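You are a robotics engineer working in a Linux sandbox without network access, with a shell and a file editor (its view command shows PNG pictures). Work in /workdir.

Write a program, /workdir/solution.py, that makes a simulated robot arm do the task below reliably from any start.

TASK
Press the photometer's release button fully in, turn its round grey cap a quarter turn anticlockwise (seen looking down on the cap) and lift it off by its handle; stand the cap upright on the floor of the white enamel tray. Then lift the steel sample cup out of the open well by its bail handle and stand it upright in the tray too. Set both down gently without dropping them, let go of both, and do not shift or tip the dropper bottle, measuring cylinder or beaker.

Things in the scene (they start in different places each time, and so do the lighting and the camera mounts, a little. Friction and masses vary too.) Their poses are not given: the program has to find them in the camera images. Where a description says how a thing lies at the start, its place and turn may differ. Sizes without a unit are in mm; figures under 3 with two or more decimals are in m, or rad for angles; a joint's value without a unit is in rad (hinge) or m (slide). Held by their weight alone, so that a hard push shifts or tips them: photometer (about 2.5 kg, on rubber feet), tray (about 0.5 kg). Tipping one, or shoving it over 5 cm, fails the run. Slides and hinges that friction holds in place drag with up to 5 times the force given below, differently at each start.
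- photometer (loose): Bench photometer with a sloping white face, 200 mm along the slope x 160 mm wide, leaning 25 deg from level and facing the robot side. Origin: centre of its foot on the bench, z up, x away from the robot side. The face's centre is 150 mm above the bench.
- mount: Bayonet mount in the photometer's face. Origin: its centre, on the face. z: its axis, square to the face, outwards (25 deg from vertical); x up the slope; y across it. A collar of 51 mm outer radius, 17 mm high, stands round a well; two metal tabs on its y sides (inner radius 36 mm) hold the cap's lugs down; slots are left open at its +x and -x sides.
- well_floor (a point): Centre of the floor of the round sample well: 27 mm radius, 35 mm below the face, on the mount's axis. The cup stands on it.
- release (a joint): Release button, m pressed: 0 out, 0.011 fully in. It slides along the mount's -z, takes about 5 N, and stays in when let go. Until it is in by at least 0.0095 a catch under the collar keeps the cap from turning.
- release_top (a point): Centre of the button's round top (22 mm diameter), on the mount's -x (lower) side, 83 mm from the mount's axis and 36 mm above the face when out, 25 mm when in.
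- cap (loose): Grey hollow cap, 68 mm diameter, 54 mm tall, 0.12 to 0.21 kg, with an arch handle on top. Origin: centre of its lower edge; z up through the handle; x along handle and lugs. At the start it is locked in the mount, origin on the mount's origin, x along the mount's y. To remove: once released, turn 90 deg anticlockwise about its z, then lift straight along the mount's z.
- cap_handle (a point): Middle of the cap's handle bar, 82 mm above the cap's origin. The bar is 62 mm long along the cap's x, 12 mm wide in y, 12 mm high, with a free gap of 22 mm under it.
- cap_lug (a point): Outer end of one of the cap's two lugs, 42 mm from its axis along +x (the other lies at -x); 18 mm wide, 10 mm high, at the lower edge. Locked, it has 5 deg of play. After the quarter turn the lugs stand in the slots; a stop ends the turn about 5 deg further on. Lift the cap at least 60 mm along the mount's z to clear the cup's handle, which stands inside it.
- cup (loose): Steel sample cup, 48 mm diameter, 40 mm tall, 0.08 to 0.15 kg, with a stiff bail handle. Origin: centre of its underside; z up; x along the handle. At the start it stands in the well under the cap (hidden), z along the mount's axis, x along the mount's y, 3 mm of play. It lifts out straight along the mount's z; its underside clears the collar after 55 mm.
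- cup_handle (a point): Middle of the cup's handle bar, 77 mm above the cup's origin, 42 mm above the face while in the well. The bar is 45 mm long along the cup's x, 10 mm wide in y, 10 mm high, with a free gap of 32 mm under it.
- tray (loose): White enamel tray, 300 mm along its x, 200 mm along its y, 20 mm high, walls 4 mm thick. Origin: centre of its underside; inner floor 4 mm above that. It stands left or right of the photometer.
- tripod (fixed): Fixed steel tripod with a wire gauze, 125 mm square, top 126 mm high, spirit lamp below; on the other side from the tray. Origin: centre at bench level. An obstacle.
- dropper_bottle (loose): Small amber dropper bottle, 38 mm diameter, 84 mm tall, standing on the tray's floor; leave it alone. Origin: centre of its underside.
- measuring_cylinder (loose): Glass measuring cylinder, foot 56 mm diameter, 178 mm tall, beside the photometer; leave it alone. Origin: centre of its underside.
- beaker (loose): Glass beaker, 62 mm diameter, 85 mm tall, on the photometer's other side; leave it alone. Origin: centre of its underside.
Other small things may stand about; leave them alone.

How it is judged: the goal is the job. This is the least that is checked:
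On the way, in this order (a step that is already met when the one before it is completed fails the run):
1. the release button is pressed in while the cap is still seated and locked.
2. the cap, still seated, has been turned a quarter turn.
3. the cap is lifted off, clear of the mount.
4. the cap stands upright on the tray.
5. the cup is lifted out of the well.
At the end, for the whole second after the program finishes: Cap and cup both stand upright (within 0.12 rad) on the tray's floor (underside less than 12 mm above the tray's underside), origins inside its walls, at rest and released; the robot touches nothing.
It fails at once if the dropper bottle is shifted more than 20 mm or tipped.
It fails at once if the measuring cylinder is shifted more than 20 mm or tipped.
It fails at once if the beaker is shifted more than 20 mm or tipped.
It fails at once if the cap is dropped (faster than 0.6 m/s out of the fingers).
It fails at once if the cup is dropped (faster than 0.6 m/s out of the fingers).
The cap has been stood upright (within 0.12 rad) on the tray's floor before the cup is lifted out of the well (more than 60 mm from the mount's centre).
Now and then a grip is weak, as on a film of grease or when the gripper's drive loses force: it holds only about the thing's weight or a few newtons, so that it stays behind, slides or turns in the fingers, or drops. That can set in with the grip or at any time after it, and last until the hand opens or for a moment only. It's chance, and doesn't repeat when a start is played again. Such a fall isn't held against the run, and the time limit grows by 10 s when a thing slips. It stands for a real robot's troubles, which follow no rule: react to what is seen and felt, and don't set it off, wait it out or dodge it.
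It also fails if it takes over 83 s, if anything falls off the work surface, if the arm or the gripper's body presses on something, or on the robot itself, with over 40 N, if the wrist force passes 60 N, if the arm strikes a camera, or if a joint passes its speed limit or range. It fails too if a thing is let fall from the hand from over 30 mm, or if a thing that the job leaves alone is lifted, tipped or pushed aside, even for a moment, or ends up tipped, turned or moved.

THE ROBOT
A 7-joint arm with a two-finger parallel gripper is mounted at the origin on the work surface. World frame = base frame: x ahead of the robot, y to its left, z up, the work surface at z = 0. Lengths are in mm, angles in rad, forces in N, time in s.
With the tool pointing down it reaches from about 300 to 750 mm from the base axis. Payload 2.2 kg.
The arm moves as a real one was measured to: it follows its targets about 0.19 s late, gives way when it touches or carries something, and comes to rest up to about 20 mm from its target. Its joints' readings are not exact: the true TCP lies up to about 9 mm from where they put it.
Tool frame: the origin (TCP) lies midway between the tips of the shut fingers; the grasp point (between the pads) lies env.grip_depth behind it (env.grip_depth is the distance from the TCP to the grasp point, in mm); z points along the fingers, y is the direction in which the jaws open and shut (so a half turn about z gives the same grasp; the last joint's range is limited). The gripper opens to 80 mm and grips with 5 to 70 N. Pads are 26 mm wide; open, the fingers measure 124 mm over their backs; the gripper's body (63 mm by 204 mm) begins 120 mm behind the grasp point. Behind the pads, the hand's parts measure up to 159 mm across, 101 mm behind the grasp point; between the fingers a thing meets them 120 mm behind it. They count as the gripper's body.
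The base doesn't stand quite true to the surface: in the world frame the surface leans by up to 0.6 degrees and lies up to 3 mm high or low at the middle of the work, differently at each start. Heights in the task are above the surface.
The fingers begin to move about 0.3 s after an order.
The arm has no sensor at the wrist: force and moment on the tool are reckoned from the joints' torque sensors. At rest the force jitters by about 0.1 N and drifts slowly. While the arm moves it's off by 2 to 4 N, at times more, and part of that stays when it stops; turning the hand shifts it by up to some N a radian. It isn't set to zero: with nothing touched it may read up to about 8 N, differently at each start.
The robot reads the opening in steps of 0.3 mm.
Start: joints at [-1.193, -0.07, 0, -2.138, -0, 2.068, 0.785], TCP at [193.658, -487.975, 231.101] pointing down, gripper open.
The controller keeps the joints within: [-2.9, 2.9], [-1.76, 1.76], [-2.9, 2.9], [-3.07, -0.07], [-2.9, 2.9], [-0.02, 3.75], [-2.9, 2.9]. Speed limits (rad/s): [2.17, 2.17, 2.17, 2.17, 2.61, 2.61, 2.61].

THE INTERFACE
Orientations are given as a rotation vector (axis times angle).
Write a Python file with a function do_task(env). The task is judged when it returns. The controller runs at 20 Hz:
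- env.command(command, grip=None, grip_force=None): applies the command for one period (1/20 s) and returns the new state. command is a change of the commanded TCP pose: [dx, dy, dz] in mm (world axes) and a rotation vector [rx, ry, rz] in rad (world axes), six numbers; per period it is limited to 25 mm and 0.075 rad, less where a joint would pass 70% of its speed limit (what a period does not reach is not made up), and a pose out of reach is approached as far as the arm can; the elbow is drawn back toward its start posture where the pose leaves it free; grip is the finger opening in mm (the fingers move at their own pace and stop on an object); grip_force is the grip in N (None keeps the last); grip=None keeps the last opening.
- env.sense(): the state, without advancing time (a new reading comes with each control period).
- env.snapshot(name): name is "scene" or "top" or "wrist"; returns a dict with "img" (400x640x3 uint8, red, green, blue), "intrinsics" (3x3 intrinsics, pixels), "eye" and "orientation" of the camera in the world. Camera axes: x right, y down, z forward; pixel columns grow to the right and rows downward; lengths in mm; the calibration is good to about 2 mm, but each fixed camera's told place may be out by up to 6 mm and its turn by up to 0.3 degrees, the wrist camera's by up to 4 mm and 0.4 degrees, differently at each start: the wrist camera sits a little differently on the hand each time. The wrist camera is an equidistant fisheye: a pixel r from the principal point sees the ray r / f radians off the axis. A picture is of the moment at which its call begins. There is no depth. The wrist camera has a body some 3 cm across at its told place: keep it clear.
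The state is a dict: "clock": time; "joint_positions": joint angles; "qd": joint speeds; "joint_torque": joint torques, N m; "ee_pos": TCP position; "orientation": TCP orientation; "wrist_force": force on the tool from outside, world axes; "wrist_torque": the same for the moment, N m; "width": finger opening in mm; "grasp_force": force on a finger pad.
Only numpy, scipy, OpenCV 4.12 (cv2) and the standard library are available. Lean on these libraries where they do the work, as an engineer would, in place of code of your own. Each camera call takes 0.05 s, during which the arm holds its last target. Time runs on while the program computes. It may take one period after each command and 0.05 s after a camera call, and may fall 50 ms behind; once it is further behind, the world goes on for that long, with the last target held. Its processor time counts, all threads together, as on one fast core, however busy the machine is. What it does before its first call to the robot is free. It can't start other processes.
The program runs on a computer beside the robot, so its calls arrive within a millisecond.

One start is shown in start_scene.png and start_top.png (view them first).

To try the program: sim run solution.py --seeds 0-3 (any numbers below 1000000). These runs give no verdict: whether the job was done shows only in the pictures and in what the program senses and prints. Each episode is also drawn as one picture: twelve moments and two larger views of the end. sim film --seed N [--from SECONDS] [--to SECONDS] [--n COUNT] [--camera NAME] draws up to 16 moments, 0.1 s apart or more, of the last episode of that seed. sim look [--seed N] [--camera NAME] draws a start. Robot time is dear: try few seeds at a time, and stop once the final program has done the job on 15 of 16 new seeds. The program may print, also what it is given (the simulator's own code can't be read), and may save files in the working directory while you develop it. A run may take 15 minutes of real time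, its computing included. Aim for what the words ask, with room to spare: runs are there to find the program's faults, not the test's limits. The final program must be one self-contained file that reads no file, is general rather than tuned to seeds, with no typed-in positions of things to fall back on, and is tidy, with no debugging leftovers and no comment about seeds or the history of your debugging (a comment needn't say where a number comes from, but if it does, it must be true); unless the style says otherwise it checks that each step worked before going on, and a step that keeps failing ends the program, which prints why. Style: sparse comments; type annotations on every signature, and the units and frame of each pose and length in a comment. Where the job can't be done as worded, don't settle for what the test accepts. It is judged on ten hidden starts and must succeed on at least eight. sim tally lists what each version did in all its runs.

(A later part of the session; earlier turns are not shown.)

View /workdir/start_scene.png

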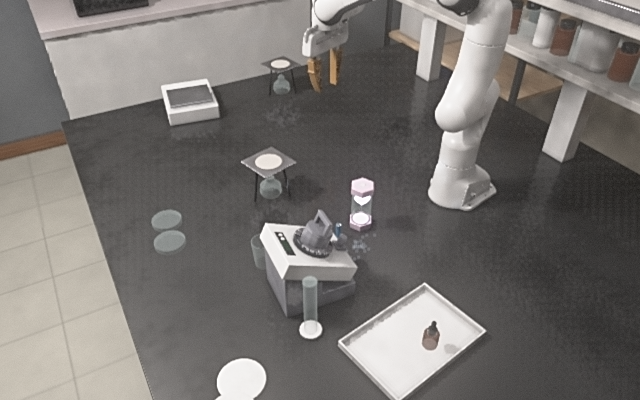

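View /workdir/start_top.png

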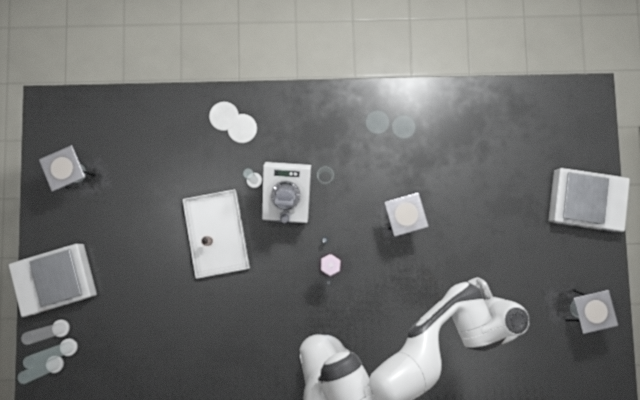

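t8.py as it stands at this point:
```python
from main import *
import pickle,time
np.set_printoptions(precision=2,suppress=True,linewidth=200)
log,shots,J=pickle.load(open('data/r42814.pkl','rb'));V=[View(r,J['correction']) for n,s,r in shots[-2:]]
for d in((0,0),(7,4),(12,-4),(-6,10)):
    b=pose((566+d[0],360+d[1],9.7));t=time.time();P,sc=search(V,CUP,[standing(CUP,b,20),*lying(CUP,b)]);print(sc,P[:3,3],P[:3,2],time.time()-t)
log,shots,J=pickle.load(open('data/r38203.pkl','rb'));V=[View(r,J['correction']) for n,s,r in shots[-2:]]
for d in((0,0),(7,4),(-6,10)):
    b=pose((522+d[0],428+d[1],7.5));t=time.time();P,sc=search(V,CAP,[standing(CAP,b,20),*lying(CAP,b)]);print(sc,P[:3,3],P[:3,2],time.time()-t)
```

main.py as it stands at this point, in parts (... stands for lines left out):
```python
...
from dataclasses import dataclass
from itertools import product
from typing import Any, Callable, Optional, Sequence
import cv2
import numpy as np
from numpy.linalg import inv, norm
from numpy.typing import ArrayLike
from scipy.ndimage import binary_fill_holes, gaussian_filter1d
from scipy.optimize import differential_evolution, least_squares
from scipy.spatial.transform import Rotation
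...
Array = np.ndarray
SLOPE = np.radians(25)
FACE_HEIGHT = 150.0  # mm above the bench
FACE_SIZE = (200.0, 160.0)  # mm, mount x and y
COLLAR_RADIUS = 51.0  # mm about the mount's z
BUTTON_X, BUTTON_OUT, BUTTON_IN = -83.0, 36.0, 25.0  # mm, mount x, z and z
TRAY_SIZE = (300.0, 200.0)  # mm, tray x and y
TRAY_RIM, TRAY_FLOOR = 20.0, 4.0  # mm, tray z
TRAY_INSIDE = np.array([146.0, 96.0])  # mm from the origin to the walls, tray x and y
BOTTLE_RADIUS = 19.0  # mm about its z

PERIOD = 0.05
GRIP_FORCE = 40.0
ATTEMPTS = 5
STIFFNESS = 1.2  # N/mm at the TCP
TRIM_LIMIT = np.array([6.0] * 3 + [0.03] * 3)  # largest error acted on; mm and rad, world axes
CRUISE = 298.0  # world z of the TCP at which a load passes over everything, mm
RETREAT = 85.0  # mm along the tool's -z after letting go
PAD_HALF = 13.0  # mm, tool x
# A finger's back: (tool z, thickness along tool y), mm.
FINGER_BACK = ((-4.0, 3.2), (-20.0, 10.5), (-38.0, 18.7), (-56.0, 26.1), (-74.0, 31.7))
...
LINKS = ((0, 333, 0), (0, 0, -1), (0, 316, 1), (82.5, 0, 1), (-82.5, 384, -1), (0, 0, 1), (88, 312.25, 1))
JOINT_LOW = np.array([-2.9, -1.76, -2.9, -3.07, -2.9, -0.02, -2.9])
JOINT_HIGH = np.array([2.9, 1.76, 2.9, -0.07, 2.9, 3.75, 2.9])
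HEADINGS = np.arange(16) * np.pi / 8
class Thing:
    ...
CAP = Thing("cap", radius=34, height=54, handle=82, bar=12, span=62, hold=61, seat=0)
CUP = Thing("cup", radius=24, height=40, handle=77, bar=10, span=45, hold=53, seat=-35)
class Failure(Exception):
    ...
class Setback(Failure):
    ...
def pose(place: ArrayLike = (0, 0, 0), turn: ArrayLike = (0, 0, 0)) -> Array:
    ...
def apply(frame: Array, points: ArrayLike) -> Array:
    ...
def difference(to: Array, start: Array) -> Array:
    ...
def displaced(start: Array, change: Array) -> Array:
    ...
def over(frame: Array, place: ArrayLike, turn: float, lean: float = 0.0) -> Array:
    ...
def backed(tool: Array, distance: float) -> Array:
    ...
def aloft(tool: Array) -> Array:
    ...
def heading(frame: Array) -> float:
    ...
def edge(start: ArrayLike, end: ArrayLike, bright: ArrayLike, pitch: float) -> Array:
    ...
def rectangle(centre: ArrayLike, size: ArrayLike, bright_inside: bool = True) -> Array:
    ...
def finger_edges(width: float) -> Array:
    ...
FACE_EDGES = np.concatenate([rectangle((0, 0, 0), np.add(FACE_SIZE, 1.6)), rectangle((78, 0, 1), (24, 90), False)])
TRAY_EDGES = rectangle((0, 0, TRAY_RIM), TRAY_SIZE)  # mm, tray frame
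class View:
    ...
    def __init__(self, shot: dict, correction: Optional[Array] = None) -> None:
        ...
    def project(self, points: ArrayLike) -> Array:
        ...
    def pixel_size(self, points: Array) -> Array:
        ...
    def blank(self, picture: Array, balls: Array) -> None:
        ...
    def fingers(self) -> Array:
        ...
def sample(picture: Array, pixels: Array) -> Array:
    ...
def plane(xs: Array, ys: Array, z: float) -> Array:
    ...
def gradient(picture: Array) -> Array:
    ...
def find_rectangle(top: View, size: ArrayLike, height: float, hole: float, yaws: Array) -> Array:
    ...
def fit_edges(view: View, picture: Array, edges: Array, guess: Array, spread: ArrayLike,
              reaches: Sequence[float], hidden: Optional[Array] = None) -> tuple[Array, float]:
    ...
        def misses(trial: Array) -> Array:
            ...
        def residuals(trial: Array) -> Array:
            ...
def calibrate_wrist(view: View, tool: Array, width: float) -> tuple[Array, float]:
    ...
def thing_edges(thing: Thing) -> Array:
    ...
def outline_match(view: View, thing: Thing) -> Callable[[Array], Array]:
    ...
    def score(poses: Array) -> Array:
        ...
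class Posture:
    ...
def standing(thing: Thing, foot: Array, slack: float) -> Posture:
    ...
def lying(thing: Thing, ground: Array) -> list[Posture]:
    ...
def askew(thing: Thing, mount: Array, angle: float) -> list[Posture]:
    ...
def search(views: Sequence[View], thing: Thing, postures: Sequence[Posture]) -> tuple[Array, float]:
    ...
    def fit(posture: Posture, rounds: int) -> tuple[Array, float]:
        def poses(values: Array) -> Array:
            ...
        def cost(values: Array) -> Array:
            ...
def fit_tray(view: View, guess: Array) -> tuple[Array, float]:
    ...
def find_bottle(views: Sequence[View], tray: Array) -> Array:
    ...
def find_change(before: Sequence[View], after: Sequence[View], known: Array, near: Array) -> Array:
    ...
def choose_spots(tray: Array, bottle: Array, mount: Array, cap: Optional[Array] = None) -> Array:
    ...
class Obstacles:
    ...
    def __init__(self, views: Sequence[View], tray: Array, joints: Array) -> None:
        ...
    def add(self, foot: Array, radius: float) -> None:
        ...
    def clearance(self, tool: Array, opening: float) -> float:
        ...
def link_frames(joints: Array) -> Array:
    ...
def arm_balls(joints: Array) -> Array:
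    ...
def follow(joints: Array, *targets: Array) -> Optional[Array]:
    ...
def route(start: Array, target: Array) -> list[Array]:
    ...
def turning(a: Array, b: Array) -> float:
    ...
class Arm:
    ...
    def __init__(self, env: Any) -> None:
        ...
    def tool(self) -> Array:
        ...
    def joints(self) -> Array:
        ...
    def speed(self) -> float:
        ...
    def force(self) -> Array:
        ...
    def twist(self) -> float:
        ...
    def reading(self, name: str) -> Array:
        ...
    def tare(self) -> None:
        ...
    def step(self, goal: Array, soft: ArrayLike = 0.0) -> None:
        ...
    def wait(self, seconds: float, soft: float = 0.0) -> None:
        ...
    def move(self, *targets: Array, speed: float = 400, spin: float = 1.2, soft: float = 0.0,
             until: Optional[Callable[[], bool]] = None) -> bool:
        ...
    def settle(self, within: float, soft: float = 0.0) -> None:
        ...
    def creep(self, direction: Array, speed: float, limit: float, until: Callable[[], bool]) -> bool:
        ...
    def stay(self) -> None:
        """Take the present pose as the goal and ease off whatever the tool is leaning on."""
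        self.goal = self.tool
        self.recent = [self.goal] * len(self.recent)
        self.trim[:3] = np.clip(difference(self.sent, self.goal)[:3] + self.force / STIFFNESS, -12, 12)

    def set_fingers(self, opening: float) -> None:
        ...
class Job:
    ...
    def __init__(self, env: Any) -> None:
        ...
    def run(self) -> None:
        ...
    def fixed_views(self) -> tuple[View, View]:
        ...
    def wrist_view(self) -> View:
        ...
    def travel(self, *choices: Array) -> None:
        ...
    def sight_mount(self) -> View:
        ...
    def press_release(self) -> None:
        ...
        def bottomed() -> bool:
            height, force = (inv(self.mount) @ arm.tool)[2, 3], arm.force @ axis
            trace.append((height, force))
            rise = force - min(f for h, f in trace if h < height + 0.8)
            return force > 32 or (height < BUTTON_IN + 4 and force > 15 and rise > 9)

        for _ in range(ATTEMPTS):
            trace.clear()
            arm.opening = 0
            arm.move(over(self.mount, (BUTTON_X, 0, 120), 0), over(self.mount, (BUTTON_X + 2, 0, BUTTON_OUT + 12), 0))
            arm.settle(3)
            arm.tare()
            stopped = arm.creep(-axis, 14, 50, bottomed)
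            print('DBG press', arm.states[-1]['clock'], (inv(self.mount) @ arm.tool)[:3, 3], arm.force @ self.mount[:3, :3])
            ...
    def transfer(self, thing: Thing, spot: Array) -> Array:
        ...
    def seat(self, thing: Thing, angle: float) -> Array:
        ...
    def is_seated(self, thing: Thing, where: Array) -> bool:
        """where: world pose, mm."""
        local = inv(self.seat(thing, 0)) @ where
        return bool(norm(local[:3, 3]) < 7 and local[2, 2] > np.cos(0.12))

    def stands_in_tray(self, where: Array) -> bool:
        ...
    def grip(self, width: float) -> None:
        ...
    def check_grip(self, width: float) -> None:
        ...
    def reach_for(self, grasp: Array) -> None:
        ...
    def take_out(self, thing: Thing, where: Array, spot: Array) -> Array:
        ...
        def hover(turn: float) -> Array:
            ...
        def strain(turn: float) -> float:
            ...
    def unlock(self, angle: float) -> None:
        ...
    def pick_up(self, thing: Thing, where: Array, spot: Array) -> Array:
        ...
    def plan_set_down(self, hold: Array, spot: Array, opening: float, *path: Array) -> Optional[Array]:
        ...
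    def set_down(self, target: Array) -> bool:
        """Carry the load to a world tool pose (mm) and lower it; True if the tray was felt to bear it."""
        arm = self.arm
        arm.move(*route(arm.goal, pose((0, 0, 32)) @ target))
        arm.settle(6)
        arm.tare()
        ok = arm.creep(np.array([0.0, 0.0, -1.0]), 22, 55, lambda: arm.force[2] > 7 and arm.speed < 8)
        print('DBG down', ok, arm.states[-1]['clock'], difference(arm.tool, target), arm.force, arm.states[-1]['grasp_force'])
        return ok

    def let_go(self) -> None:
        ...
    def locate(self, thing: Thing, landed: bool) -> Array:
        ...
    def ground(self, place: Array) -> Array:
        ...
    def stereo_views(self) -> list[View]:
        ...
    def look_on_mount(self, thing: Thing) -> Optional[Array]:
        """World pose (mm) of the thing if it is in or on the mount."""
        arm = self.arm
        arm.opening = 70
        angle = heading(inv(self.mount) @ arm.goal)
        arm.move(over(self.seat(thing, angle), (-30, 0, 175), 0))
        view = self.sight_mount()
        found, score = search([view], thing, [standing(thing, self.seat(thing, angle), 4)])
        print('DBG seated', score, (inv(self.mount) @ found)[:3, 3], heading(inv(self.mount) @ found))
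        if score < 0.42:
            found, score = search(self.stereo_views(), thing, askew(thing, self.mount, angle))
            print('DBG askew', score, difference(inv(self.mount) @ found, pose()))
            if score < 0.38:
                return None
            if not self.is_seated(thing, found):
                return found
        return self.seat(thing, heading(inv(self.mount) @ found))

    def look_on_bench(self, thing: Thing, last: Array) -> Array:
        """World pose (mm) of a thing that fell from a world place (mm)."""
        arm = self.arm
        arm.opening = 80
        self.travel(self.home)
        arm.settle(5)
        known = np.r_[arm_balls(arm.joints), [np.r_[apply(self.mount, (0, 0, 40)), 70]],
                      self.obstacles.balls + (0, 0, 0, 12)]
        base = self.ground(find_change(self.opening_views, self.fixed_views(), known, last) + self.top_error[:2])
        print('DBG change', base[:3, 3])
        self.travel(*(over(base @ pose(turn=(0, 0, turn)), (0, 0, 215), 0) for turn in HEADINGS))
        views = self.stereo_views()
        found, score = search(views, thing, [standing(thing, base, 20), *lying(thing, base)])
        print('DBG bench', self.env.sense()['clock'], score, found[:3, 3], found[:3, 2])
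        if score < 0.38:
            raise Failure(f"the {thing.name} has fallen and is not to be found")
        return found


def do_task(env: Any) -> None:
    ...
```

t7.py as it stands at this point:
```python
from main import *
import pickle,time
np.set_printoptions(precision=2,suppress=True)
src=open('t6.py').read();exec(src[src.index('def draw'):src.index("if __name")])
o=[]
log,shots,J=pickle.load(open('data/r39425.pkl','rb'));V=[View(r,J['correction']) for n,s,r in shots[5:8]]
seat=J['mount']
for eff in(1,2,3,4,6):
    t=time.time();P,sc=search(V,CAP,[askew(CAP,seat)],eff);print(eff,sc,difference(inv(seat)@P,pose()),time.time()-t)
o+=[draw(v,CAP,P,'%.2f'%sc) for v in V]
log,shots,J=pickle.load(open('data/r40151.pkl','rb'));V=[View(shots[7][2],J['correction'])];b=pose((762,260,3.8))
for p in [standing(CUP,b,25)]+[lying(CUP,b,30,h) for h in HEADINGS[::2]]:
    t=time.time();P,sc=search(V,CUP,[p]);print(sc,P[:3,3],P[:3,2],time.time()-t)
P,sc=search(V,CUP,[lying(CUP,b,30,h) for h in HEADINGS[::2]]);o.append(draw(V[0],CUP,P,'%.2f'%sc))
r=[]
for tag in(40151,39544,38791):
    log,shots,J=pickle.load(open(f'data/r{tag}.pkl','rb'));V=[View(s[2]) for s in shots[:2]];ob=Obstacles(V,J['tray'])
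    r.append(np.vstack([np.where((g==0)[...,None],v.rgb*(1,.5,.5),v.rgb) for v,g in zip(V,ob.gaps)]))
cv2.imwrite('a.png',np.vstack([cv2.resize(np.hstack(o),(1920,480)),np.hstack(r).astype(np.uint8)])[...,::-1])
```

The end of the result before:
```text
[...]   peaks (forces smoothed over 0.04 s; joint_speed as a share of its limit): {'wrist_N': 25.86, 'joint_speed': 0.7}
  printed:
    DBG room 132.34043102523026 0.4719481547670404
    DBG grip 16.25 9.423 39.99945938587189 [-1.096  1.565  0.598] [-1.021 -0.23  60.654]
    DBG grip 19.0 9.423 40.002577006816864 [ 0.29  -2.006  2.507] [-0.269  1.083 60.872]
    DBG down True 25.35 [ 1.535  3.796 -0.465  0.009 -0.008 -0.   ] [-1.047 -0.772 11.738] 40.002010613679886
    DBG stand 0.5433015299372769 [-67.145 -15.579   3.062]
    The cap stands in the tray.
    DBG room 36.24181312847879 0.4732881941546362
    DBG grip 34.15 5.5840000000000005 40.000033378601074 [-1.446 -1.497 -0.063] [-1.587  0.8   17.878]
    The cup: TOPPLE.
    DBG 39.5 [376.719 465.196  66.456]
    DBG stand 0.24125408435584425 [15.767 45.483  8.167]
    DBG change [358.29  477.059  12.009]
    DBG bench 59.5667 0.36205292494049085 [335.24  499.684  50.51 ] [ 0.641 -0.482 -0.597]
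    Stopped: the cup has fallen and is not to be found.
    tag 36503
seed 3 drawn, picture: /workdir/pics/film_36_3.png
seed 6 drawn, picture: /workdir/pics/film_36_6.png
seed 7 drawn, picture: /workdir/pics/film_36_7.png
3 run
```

```bash
cd /workdir; cat > t8.py <<'E'
from main import *
import pickle,time
np.set_printoptions(precision=2,suppress=True,linewidth=200)
src=open('t6.py').read();exec(src[src.index('def draw'):src.index("if __name")])
log,shots,J=pickle.load(open('data/r36503.pkl','rb'));V=[View(r,J['correction']) for n,s,r in shots[-2:]];b=pose((358.29,477,12))
R=sorted([search(V,CUP,[p]) for p in lying(CUP,b)],key=lambda r:-r[1]);[print(s,P[:3,3],P[:3,2]) for P,s in R[:4]]
cv2.imwrite('a.png',np.hstack([draw(v,CUP,P,'%.2f'%s) for P,s in R[:2] for v in V])[...,::-1])
log,shots,J=pickle.load(open('data/r38203.pkl','rb'));V=[View(r,J['correction']) for n,s,r in shots[-2:]];b=pose((522,428,7.5))
W,_=search(V,CAP,lying(CAP,b));q=log[-1][0]['joint_positions'];g=log[-1][1];up=np.arctan2(W[2,1],W[2,0]);print(q)
for lean,turn in product((1,1.12,1.22),(0,np.pi)):
    G=W@backed(over(pose(),(0,0,27),up,lean),-7)@pose(turn=(0,0,turn));p=route(g,backed(G,65))+[G,aloft(G)]
    print(lean,turn,G[:3,2],[follow(q,*p[:k]) for k in(2,3,4,5)])
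E
python3 t8.py; cat main.py | sed -n 75,420p
```

View /workdir/a.png

View /workdir/pics/film_36_6.png

```text
0.36722850851020344 [332.35 501.95  53.51] [ 0.79 -0.24 -0.56]
0.35665036982073317 [322.67 499.26  48.11] [ 0.66 -0.62 -0.43]
0.3554586590004686 [372.38 475.47  47.59] [-0.77  0.32 -0.55]
0.35474092574087657 [372.85 475.07  49.37] [-0.77  0.32 -0.56]
[ 0.6   0.17  0.12 -1.87 -0.02  2.03  2.31]
1 0 [ 0.67 -0.67 -0.33] [None, None, None, None]
1 3.141592653589793 [ 0.67 -0.67 -0.33] [None, None, None, None]
1.12 0 [ 0.64 -0.63 -0.44] [None, None, None, None]
1.12 3.141592653589793 [ 0.64 -0.63 -0.44] [None, None, None, None]
1.22 0 [ 0.6  -0.6  -0.52] [None, None, None, None]
1.22 3.141592653589793 [ 0.6  -0.6  -0.52] [None, None, None, None]
def pose(place: ArrayLike = (0, 0, 0), turn: ArrayLike = (0, 0, 0)) -> Array:
    """Pose from a place (mm) and a rotation vector (rad), both in its parent frame."""
    out = np.eye(4)
    out[:3, :3] = Rotation.from_rotvec(np.array(turn, float)).as_matrix()
    out[:3, 3] = place
    return out


def apply(frame: Array, points: ArrayLike) -> Array:
    """Points (mm) given in a frame, expressed in its parent."""
    return np.asarray(points, float) @ frame[:3, :3].T + frame[:3, 3]


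def difference(to: Array, start: Array) -> Array:
    """Shift (mm) and rotation vector (rad) between two poses, in their parent's axes."""
    turn = Rotation.from_matrix(to[:3, :3] @ start[:3, :3].T).as_rotvec()
    return np.r_[to[:3, 3] - start[:3, 3], turn]


def displaced(start: Array, change: Array) -> Array:
    """Inverse of difference: change is mm and rad in the parent's axes."""
    out = pose(turn=change[3:]) @ start
    out[:3, 3] = start[:3, 3] + change[:3]
    return out


def over(frame: Array, place: ArrayLike, turn: float, lean: float = 0.0) -> Array:
    """Tool pose (mm, the frame's parent) at a place in a frame (mm), pointing along its -z."""
    return frame @ pose(place, (0, 0, turn)) @ pose(turn=(0, lean, 0)) @ pose(turn=(np.pi, 0, 0))


def backed(tool: Array, distance: float) -> Array:
    """World tool pose (mm) drawn back so many mm along the fingers."""
    return tool @ pose((0, 0, -distance))


def aloft(tool: Array) -> Array:
    """World tool pose (mm) raised to at least the cruising height."""
    return pose((0, 0, max(0.0, CRUISE - tool[2, 3]))) @ tool


def heading(frame: Array) -> float:
    """Angle of a pose's x about its parent's z."""
    return float(np.arctan2(frame[1, 0], frame[0, 0]))


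def edge(start: ArrayLike, end: ArrayLike, bright: ArrayLike, pitch: float) -> Array:
    """Edge samples (point, tangent, direction to the bright side); mm, model frame."""
    along = np.subtract(end, start)
    count = max(2, int(norm(along) / pitch))
    points = np.add(start, np.outer((np.arange(count) + 0.5) / count, along))
    return np.stack(np.broadcast_arrays(points, along / norm(along), bright), axis=1)


def rectangle(centre: ArrayLike, size: ArrayLike, bright_inside: bool = True) -> Array:
    """Edge samples of a rectangle square to z; mm, model frame."""
    corners = np.array([(1, 1, 0), (-1, 1, 0), (-1, -1, 0), (1, -1, 0)]) * np.r_[size, 0] / 2
    side = -1 if bright_inside else 1
    return np.concatenate([edge(a + centre, b + centre, side * (a + b) / norm(a + b), 5)
                           for a, b in zip(corners, np.roll(corners, 1, axis=0))])


def finger_edges(width: float) -> Array:
    """The fingers' outline as the wrist camera sees it; mm, tool frame."""
    parts = []
    for side in (-1, 1):
        y = side * (width - 0.5) / 2  # the opening reads about 0.5 mm too wide
        parts.append(edge((PAD_HALF - 3, y, 0), (2 - PAD_HALF, y, 0), (0, side, 0), 2))
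        parts.append(edge((-PAD_HALF, y, -3), (-PAD_HALF, y, -90), (0, side, 0), 3))
        back = [(PAD_HALF, y + side * thickness, z) for z, thickness in FINGER_BACK]
        parts += [edge(a, b, (0, -side, 0), 2) for a, b in zip(back, back[1:])]
    return np.concatenate(parts)


# The white face, which looks a little oversize in pictures, and its dark display; mm, mount frame.
FACE_EDGES = np.concatenate([rectangle((0, 0, 0), np.add(FACE_SIZE, 1.6)), rectangle((78, 0, 1), (24, 90), False)])
TRAY_EDGES = rectangle((0, 0, TRAY_RIM), TRAY_SIZE)  # mm, tray frame


# ---------------------------------------------------------------- vision

class View:
    """A picture with its camera model."""

    def __init__(self, shot: dict, correction: Optional[Array] = None) -> None:
        """correction, for the wrist fisheye only: its true pose in its told frame (mm)."""
        self.fisheye = correction is not None
        self.camera = pose(shot["eye"], shot["orientation"])  # world, mm
        if self.fisheye:
            self.camera = self.camera @ correction
        self.intrinsics = np.asarray(shot["intrinsics"], float)
        self.rgb = shot["img"].astype(np.float32)
        self.grey = cv2.cvtColor(self.rgb, cv2.COLOR_RGB2GRAY)
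        self.orange = self.rgb[..., 0] - self.rgb[..., 2]

    def project(self, points: ArrayLike) -> Array:
        """Pixels of world points (mm)."""
        local = apply(inv(self.camera), points)
        if self.fisheye:
            off = np.maximum(norm(local[..., :2], axis=-1, keepdims=True), 1e-9)
            unit = local[..., :2] / off * np.arctan2(off, local[..., 2:])
        else:
            unit = local[..., :2] / local[..., 2:]
        return unit * self.intrinsics[0, 0] + self.intrinsics[:2, 2]

    def pixel_size(self, points: Array) -> Array:
        """Width (mm) of a pixel at world points (mm)."""
        return norm(points - self.camera[:3, 3], axis=1) / self.intrinsics[0, 0]

    def blank(self, picture: Array, balls: Array) -> None:
        """Zero what balls (world x, y, z, radius; mm) cover in a picture."""
        for centre, radius in zip(self.project(balls[:, :3]), balls[:, 3] / self.pixel_size(balls[:, :3])):
            cv2.circle(picture, centre.astype(int).tolist(), int(radius), 0, -1)

    def fingers(self) -> Array:
        """Picture that is 1 on and close to the orange fingers."""
        mask = (self.orange > 0.3 * self.grey + 8).astype(np.uint8)
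        return cv2.dilate(mask, np.ones((9, 9), np.uint8)).astype(np.float32)


def sample(picture: Array, pixels: Array) -> Array:
    """Interpolate a picture at a list or a grid of pixels."""
    grid = pixels.astype(np.float32)
    values = cv2.remap(picture, grid if grid.ndim == 3 else grid[None], None, cv2.INTER_LINEAR)
    return values if grid.ndim == 3 else values[0]


def plane(xs: Array, ys: Array, z: float) -> Array:
    """Grid of points (mm) square to z."""
    return np.stack(np.broadcast_arrays(xs[:, None], ys[None], z), axis=-1)


def gradient(picture: Array) -> Array:
    return np.dstack(np.gradient(cv2.GaussianBlur(picture.astype(np.float32), (0, 0), 1)))


def find_rectangle(top: View, size: ArrayLike, height: float, hole: float, yaws: Array) -> Array:
    """Level world pose (mm) of the best bright rectangle in reach; size, height, hole radius in mm."""
    step = 5.0  # mm
    grid = plane(np.arange(50, 950, step), np.arange(-780, 780, step), height)
    slopes = gradient(np.log(sample(top.grey, top.project(grid)) + 20))
    slopes /= norm(slopes, axis=2, keepdims=True) + 0.05
    half = int(norm(size) / 2 / step) + 4
    patch = plane(*[np.arange(-half, half + 1) * step] * 2, 0)
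    found = []
    for yaw in yaws:
        local = apply(pose(turn=(0, 0, -yaw)), patch)[..., :2]
        template = gradient((abs(local) < np.divide(size, 2)).all(axis=2) & (norm(local, axis=2) >= hole))
        _, score, _, (col, row) = cv2.minMaxLoc(cv2.matchTemplate(slopes, template, cv2.TM_CCORR))
        found.append((score / norm(template, axis=2).sum(), pose(grid[row + half, col + half], (0, 0, yaw))))
    return max(found, key=lambda item: item[0])[1]


def fit_edges(view: View, picture: Array, edges: Array, guess: Array, spread: ArrayLike,
              reaches: Sequence[float], hidden: Optional[Array] = None) -> tuple[Array, float]:
    """Fit a model's world pose (mm) to a picture; also returns the share of its edges found.

    spread: how far the guess is trusted (mm and rad, world axes); reaches: search in pixels per round.
    """
    change = np.zeros(6)
    for reach in reaches:
        frame = displaced(guess, change)
        pixels = view.project(apply(frame, edges[:, 0]))
        along, bright = (view.project(apply(frame, edges[:, 0] + edges[:, k])) - pixels for k in (1, 2))
        normals = along[:, ::-1] * (1, -1) / norm(along, axis=1, keepdims=True)
        normals *= np.sign((normals * bright).sum(axis=1, keepdims=True))
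        offsets = np.arange(-reach - 2, reach + 2.1, 0.25)
        lines = pixels[:, None] + offsets[:, None] * normals[:, None]
        rise = 4 * gaussian_filter1d(sample(picture, lines), 3, axis=1, order=1)
        found = lines[np.arange(len(lines)), rise.argmax(axis=1)]
        visible = ((pixels > 3) & (pixels < np.subtract(picture.shape[::-1], 4))).all(axis=1)
        if hidden is not None:
            visible &= (sample(hidden, pixels) == 0) & (sample(hidden, found) == 0)
        used = visible & (rise.max(axis=1) > 5)
        if used.sum() < 20:
            return guess, 0.0

        def misses(trial: Array) -> Array:
            seen = view.project(apply(displaced(guess, trial), edges[used, 0]))
            return ((seen - found[used]) * normals[used]).sum(axis=1)

        def residuals(trial: Array) -> Array:
            miss = misses(trial)
            return np.r_[miss / (1 + (miss / (0.25 * reach)) ** 2) ** 0.4, trial / spread]

        change = least_squares(residuals, change, method="lm", x_scale=spread, ftol=1e-3).x
    return displaced(guess, change), float((abs(misses(change)) < 1).sum() / visible.sum())


def calibrate_wrist(view: View, tool: Array, width: float) -> tuple[Array, float]:
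    """The wrist camera's true pose in its told frame (mm), from where it sees the fingers."""
    seen, share = fit_edges(view, view.orange, finger_edges(width), tool, [3] * 3 + [0.003] * 3, (12, 5, 2))
    return inv(view.camera) @ tool @ inv(seen) @ view.camera, share


def thing_edges(thing: Thing) -> Array:
    """Edge samples (point, tangent, normals of the two faces that meet there); mm, the thing's frame."""
    x, y, z = np.eye(3)
    rows = []
    for angle in np.arange(24) * np.pi / 12:
        out, along = np.cos(angle) * x + np.sin(angle) * y, np.cos(angle) * y - np.sin(angle) * x
        rows += [(thing.radius * out, along, out, -z), (thing.radius * out + thing.height * z, along, out, z)]
    top = (thing.handle + thing.bar / 2) * z
    for side in (-y, y):
        flank = side * thing.bar / 2
        for part in np.linspace(-0.45, 0.45, 12):
            rows.append((part * thing.span * x + flank + top, x, side, z))
        for part in np.linspace(-0.33, 0.33, 6):
            rows.append((part * thing.span * x + flank + top - thing.bar * z, x, side, -z))
        for end in (-x, x):
            rows.append((end * thing.span / 2 + flank / 2 + top, y, end, z))
            rows += [(end * thing.span / 2 + flank + level * z, z, side, end)
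                     for level in np.linspace(thing.height + 6, thing.handle, 4)]
    return np.array(rows)


def outline_match(view: View, thing: Thing) -> Callable[[Array], Array]:
    """Scorer, about 0 to 1, of how well the thing's edges at world poses (mm) follow the picture's."""
    slopes = gradient(np.log(view.grey + 20))
    doubled = (slopes[..., 1] + 1j * slopes[..., 0]) ** 2
    doubled *= (1 - view.fingers()) / (abs(doubled) + 0.02 ** 2)
    field = np.dstack([doubled.real, doubled.imag])
    field = 0.7 * field + 0.3 * cv2.GaussianBlur(field, (0, 0), 2.5)
    edges = thing_edges(thing)
    levels = np.tile(np.linspace(0.1, 0.9, 7) * thing.height, 2)

    def score(poses: Array) -> Array:
        turns, places = poses[:, :3, :3], poses[:, None, :3, 3]
        eye = (view.camera[:3, 3] - places) @ turns
        grazing = np.arccos(np.minimum(thing.radius / norm(eye[..., :2], axis=2), 1))
        angles = np.arctan2(eye[..., 1], eye[..., 0]) + grazing * np.repeat((-1, 1), 7)
        flanks = np.stack(np.broadcast_arrays(thing.radius * np.cos(angles), thing.radius * np.sin(angles), levels), -1)
        points = np.concatenate([np.tile(edges[:, 0], (len(poses), 1, 1)), flanks], axis=1)
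        tangents = np.r_[edges[:, 1], np.tile((0, 0, 1), (len(levels), 1))]
        facing = np.einsum("nmk,mfk->nmf", eye - edges[:, 0], edges[:, 2:]).max(axis=2) > 0
        seen = np.c_[facing, np.tile(grazing > 0.9, len(levels))]
        pixels, ahead = (view.project(p @ turns.transpose(0, 2, 1) + places) for p in (points, points + tangents))
        along = ((ahead - pixels) @ (1, 1j)) ** 2
        agree = -(sample(field, pixels) @ (1, -1j) * along).real / (abs(along) + 1e-9)
        return (agree * seen).sum(axis=1) / seen.sum(axis=1)

    return score


@dataclass(frozen=True)
class Posture:
    """A family of poses: a world pose (mm) for the middle of a thing's body, and the slack about it."""

    middle: Array
    slack: tuple[float, ...]  # along (mm) and about (rad) that pose's own x, y and z


def standing(thing: Thing, foot: Array, slack: float) -> Posture:
    """Upright, within slack mm of a world pose (mm)."""
    return Posture(foot @ pose((0, 0, thing.height / 2 - 2)), (slack, slack, 8, 0, 0, 2))


def lying(thing: Thing, ground: Array) -> list[Posture]:
    """On its side, or on its rim and handle, about centred over a level world pose (mm)."""
    on_handle = np.arctan2(thing.radius - thing.bar / 2, thing.handle + thing.bar / 2 - thing.height)
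    toppled = [pose((-6, 0, thing.radius * np.cos(dip) + thing.height / 2 * np.sin(dip)), (0, np.pi / 2 + dip, 0))
               for dip in (0, on_handle)]
    return [Posture(ground @ pose(turn=(0, 0, towards)) @ middle, (8, 15, 15, 0.35, 0.22, 1.7))
            for middle, towards in product(toppled, np.arange(12) * np.pi / 6)]


def askew(thing: Thing, mount: Array, angle: float) -> list[Posture]:
    """Caught on the mount (world pose, mm), above its seat or down the slope from it."""
    return [Posture(mount @ pose((x, 0, thing.seat + thing.height / 2 + z), (0, 0, angle)), (12, 12, 15, 0.4, 0.4, 0.3))
            for x, z in product((0, -18, -36), (12, 36))]


def search(views: Sequence[View], thing: Thing, postures: Sequence[Posture]) -> tuple[Array, float]:
    """The world pose (mm) among the postures that fits the views best, and its score."""
    scorers = [outline_match(view, thing) for view in views]
    to_origin = pose((0, 0, -thing.height / 2))

    def fit(posture: Posture, rounds: int) -> tuple[Array, float]:
        def poses(values: Array) -> Array:
            out = np.tile(np.eye(4), (values.shape[1], 1, 1))
            out[:, :3, 3] = values[:3].T
            out[:, :3, :3] = Rotation.from_euler("XYZ", values[3:].T).as_matrix()
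            return posture.middle @ out @ to_origin

        def cost(values: Array) -> Array:
            trials = poses(values)
            return -np.mean([score(trials) for score in scorers], axis=0)

        best = differential_evolution(cost, np.outer(posture.slack, (-1, 1)), popsize=15, maxiter=rounds, tol=0.01,
                                      recombination=0.9, rng=0, polish=False, vectorized=True, updating="deferred")
        return poses(best.x[:, None])[0], -float(best.fun)

    if len(postures) > 6:
        postures = sorted(postures, key=lambda posture: fit(posture, 12)[1])[-6:]
    return max((fit(posture, 40) for posture in postures), key=lambda found: found[1])


def fit_tray(view: View, guess: Array) -> tuple[Array, float]:
    """The tray's world pose (mm) as a fixed camera sees it, and the share of its rim found."""
    return fit_edges(view, view.grey, TRAY_EDGES, guess, [15, 15, 0.1, 0.001, 0.001, 0.05], (7, 3, 2))


def find_bottle(views: Sequence[View], tray: Array) -> Array:
    """The amber bottle's place in the tray frame (x, y; mm)."""
    xs, ys = np.arange(-129, 130, 3.0), np.arange(-78, 79, 3.0)
    score = np.zeros((len(xs), len(ys)), np.float32)
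    for view in views:
        amber = view.orange / (view.grey + 60)
        seen, _ = fit_tray(view, tray)
        for z in (15, 30, 45):
            layer = sample(amber, view.project(apply(seen, plane(xs, ys, z))))
            score += np.maximum(layer - max(0, np.median(layer)), 0)
    _, peak, _, (col, row) = cv2.minMaxLoc(cv2.GaussianBlur(score, (0, 0), 3))
    if peak < 0.08:
        raise Failure("the dropper bottle is not to be seen in the tray")
    return np.array([xs[row], ys[col]])


def find_change(before: Sequence[View], after: Sequence[View], known: Array, near: Array) -> Array:
    """World x, y (mm) of a newcomer on the bench, away from known balls (world x, y, z, radius; mm)."""
    grid = plane(np.arange(150, 880, 4.0), np.arange(-700, 700, 4.0), 28)
    total = np.zeros(grid.shape[:2])
    for old, new, weight in zip(before, after, (1.0, 0.5)):
        change = cv2.GaussianBlur(np.log((new.grey + 20) / (old.grey + 20)), (0, 0), 0.8)
        change = np.clip(abs(change - np.median(change)) - 0.04, 0, 0.3)
        new.blank(change, known)
        layer = sample(change, new.project(grid))
        total += weight * (cv2.GaussianBlur(layer, (0, 0), 5) - cv2.GaussianBlur(layer, (0, 0), 14))
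    if total.max() < 0.01:
        raise Failure("what fell is nowhere to be seen on the bench")
    total /= 1 + (norm(grid[..., :2] - near[:2], axis=2) / 500) ** 2
    return grid[np.unravel_index(total.argmax(), total.shape)][:2]


# ---------------------------------------------------------------- planning

def choose_spots(tray: Array, bottle: Array, mount: Array, cap: Optional[Array] = None) -> Array:
    """World places (mm) in the tray with the most room for cap and cup; cap: its world place, if it is there."""
    spots = plane(np.arange(-110, 111, 10.0), np.arange(-60, 61, 10.0), TRAY_FLOOR).reshape(-1, 3)  # tray frame
    world = apply(tray, spots)
    walls = (TRAY_INSIDE - abs(spots[:, :2])).min(axis=1)
    from_bottle = norm(spots[:, :2] - bottle, axis=1) - BOTTLE_RADIUS
    from_photometer = norm(world[:, :2] - mount[:2, 3], axis=1) - norm(FACE_SIZE) / 2
    tight = np.exp(-np.array([walls, from_bottle - 25, from_photometer - 30]) / 10).sum(axis=0)
    apart = norm(spots[:, None] - spots, axis=2) - CAP.radius - CUP.radius - 15
    crowding = tight[:, None] * np.exp((CAP.radius + 6) / 10) + tight * np.exp(CUP.radius / 10) + np.exp(-apart / 10)
```

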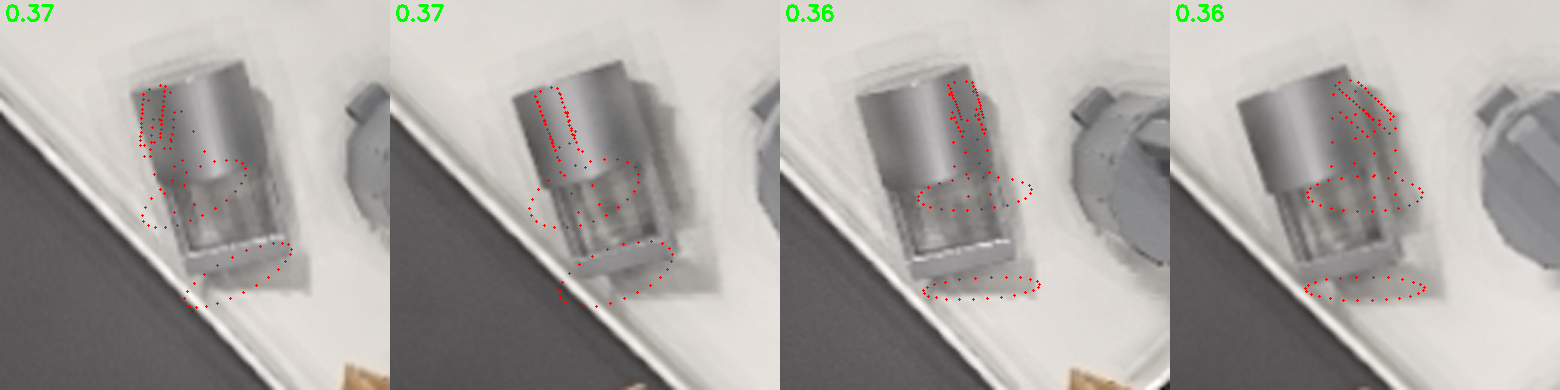

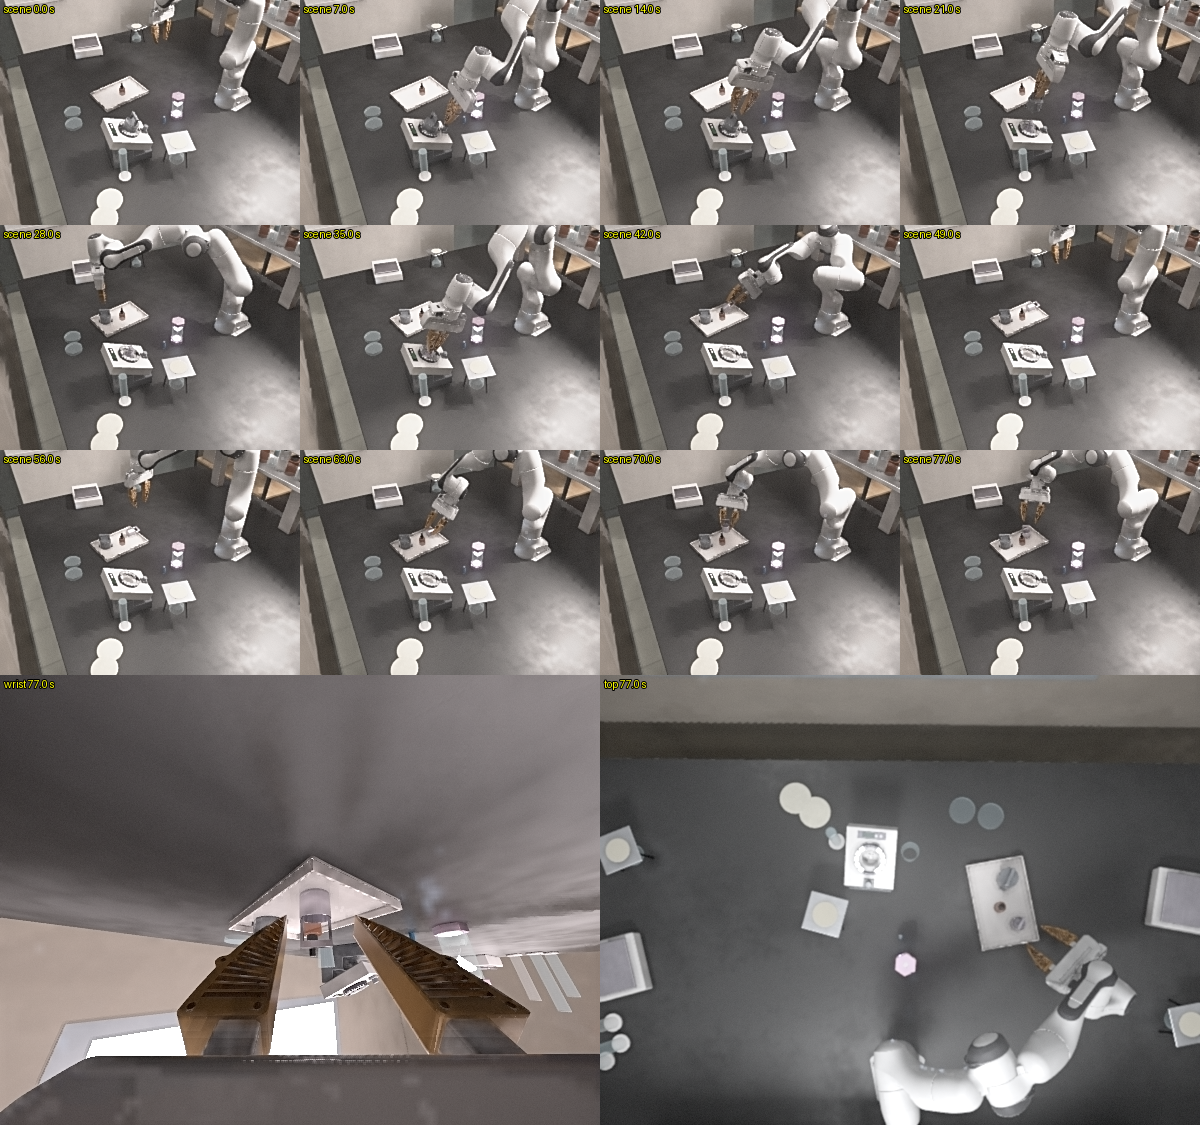

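```bash
cd /workdir; python3 - <<'E'
s=open('main.py').read()
def rep(a,b):
    global s
    assert a in s,a
    s=s.replace(a,b)
rep("pose((-6, 0, thing.radius","pose((-12, 0, thing.radius");rep("(8, 15, 15, 0.35","(8, 14, 18, 0.35")
rep("(12, 36))]","(10, 36))]")
rep("[walls, from_bottle - 25, from_photometer - 30]","[walls, from_bottle - 25, from_photometer - 30, in_reach]")
rep("    tight = np.exp","    in_reach = REACH - norm(world[:, :2], axis=1)\n    tight = np.exp")
rep("STIFFNESS = 1.2  # N/mm at the TCP","REACH = 750.0  # mm from the world's z axis, tool pointing down")
rep('''        """Take the present pose as the goal and ease off whatever the tool is leaning on."""''','''        """Take the present pose as the goal."""''')
rep("        self.trim[:3] = np.clip(difference(self.sent, self.goal)[:3] + self.force / STIFFNESS, -12, 12)\n","")
rep("            stopped = arm.creep(-axis, 14, 50, bottomed)\n","            unloaded = arm.trim.copy()\n            stopped = arm.creep(-axis, 14, 50, bottomed)\n            arm.trim = unloaded\n")
rep("norm(local[:3, 3]) < 7 and","norm(local[:2, 3]) < 8 and local[2, 3] < 6 and")
rep('''            if score < 0.38:
                return None''','''            if score < 0.36:
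                return None''')
rep("        ok = arm.creep(","        return arm.creep(");rep("        return ok\n","")
s=''.join(l for l in s.splitlines(True) if "print('DBG down" not in l)
open('main.py','w').write(s)
E
cat > t9.py <<'E'
from main import *
import pickle,time
np.set_printoptions(precision=2,suppress=True,linewidth=200)
for tag,th,c in((36503,CUP,(358.29,477,12)),(38203,CAP,(522,428,7.5)),(42814,CUP,(571,363,9.7))):
    log,shots,J=pickle.load(open(f'data/r{tag}.pkl','rb'));V=[View(r,J['correction']) for n,s,r in shots[-2:]];b=pose(c)
    P,s=search(V,th,[standing(th,b,20),*lying(th,b)]);print(s,P[:3,3],P[:3,2])
rng=np.random.default_rng(0);U=rng.uniform;q0=np.array([-1.193,-0.07,0,-2.138,0,2.068,.785]);H=link_frames(q0)[-1];print(H[:3,3]);bad=0;st=[]
for k in range(250):
    M=pose((U(535,725),U(-145,145),156),(0,0,U(-.38,.38)))@pose(turn=(0,-SLOPE,0))
    T=pose((U(345,575),U(230,460)*rng.choice((-1,1)),6),(0,0,U(-.25,.25)));b=np.array([U(-100,100),U(-55,55)])
    if norm(T[:2,3]-M[:2,3])<290: continue
    sp=choose_spots(T,b,M);L=apply(inv(T),sp)[:,:2]
    st.append([*(TRAY_INSIDE-abs(L)).min(1)-(42,24),*norm(L-b,axis=1)-(61,43),norm(L[0]-L[1])-66,750-norm(sp[:,:2],axis=1).max(),norm(sp[:,:2],axis=1).min()])
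    g=over(M,(-40,0,170),0);q=follow(q0,*route(H,g),over(M,(-83,0,120),0),over(M,(-83,0,20),0),g:=over(M,(-88,0,120),0));why='press'
    for th,s,tt in((CAP,sp[0],np.pi/2),(CUP,sp[1],0)):
        if q is None:break
        hold=over(pose(),(0,0,th.hold),0);hv=lambda a:backed(M@pose((0,0,th.seat),(0,0,a))@hold,78)
        a=min(np.pi/2,-np.pi/2,key=lambda t:max(np.inf if e is None else abs(e[6]) for e in[follow(q,aloft(g),hv(t),hv(t+m)) for m in(0,tt)]))
        q=follow(q,*route(g,hv(a)),backed(hv(a),-78),backed(hv(a+tt),-78),g:=hv(a+tt));why=th.name+' grasp'
        if q is None:break
        for t in sorted([pose(s,(0,0,h))@hold for h in HEADINGS],key=lambda t:turning(t,g)+U(0,1.5)):
            q2=follow(q,*route(g,t),aloft(backed(t,85)))
            if q2 is not None:break
        q=q2;g=aloft(t);why=th.name+' place'
    if q is None: bad+=1;print(why,M[:2,3],heading(M),T[:2,3],sp[:,:2].ravel())
print(bad,len(st));print(np.percentile(st,(0,2,10,50),axis=0))
E
python3 t9.py
```

```text
0.4375607062896907 [402.79 460.43  38.06] [-0.88  0.47 -0.04]
0.4374339391454031 [546.63 416.47  65.63] [-0.55  0.55 -0.62]
0.5182522471957456 [558.78 385.13  33.33] [ 0.49 -0.87  0.01]
[ 193.68 -488.02  231.1 ]
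0 203
[[  4.    12.    25.44  41.02  24.55  40.16 343.74]
 [ 14.    22.    37.83  44.25  28.34  50.43 374.46]
 [ 14.    22.    44.2   50.02  32.99  63.74 420.83]
 [ 24.    32.    64.43  57.14  84.33 128.31 525.74]]
```

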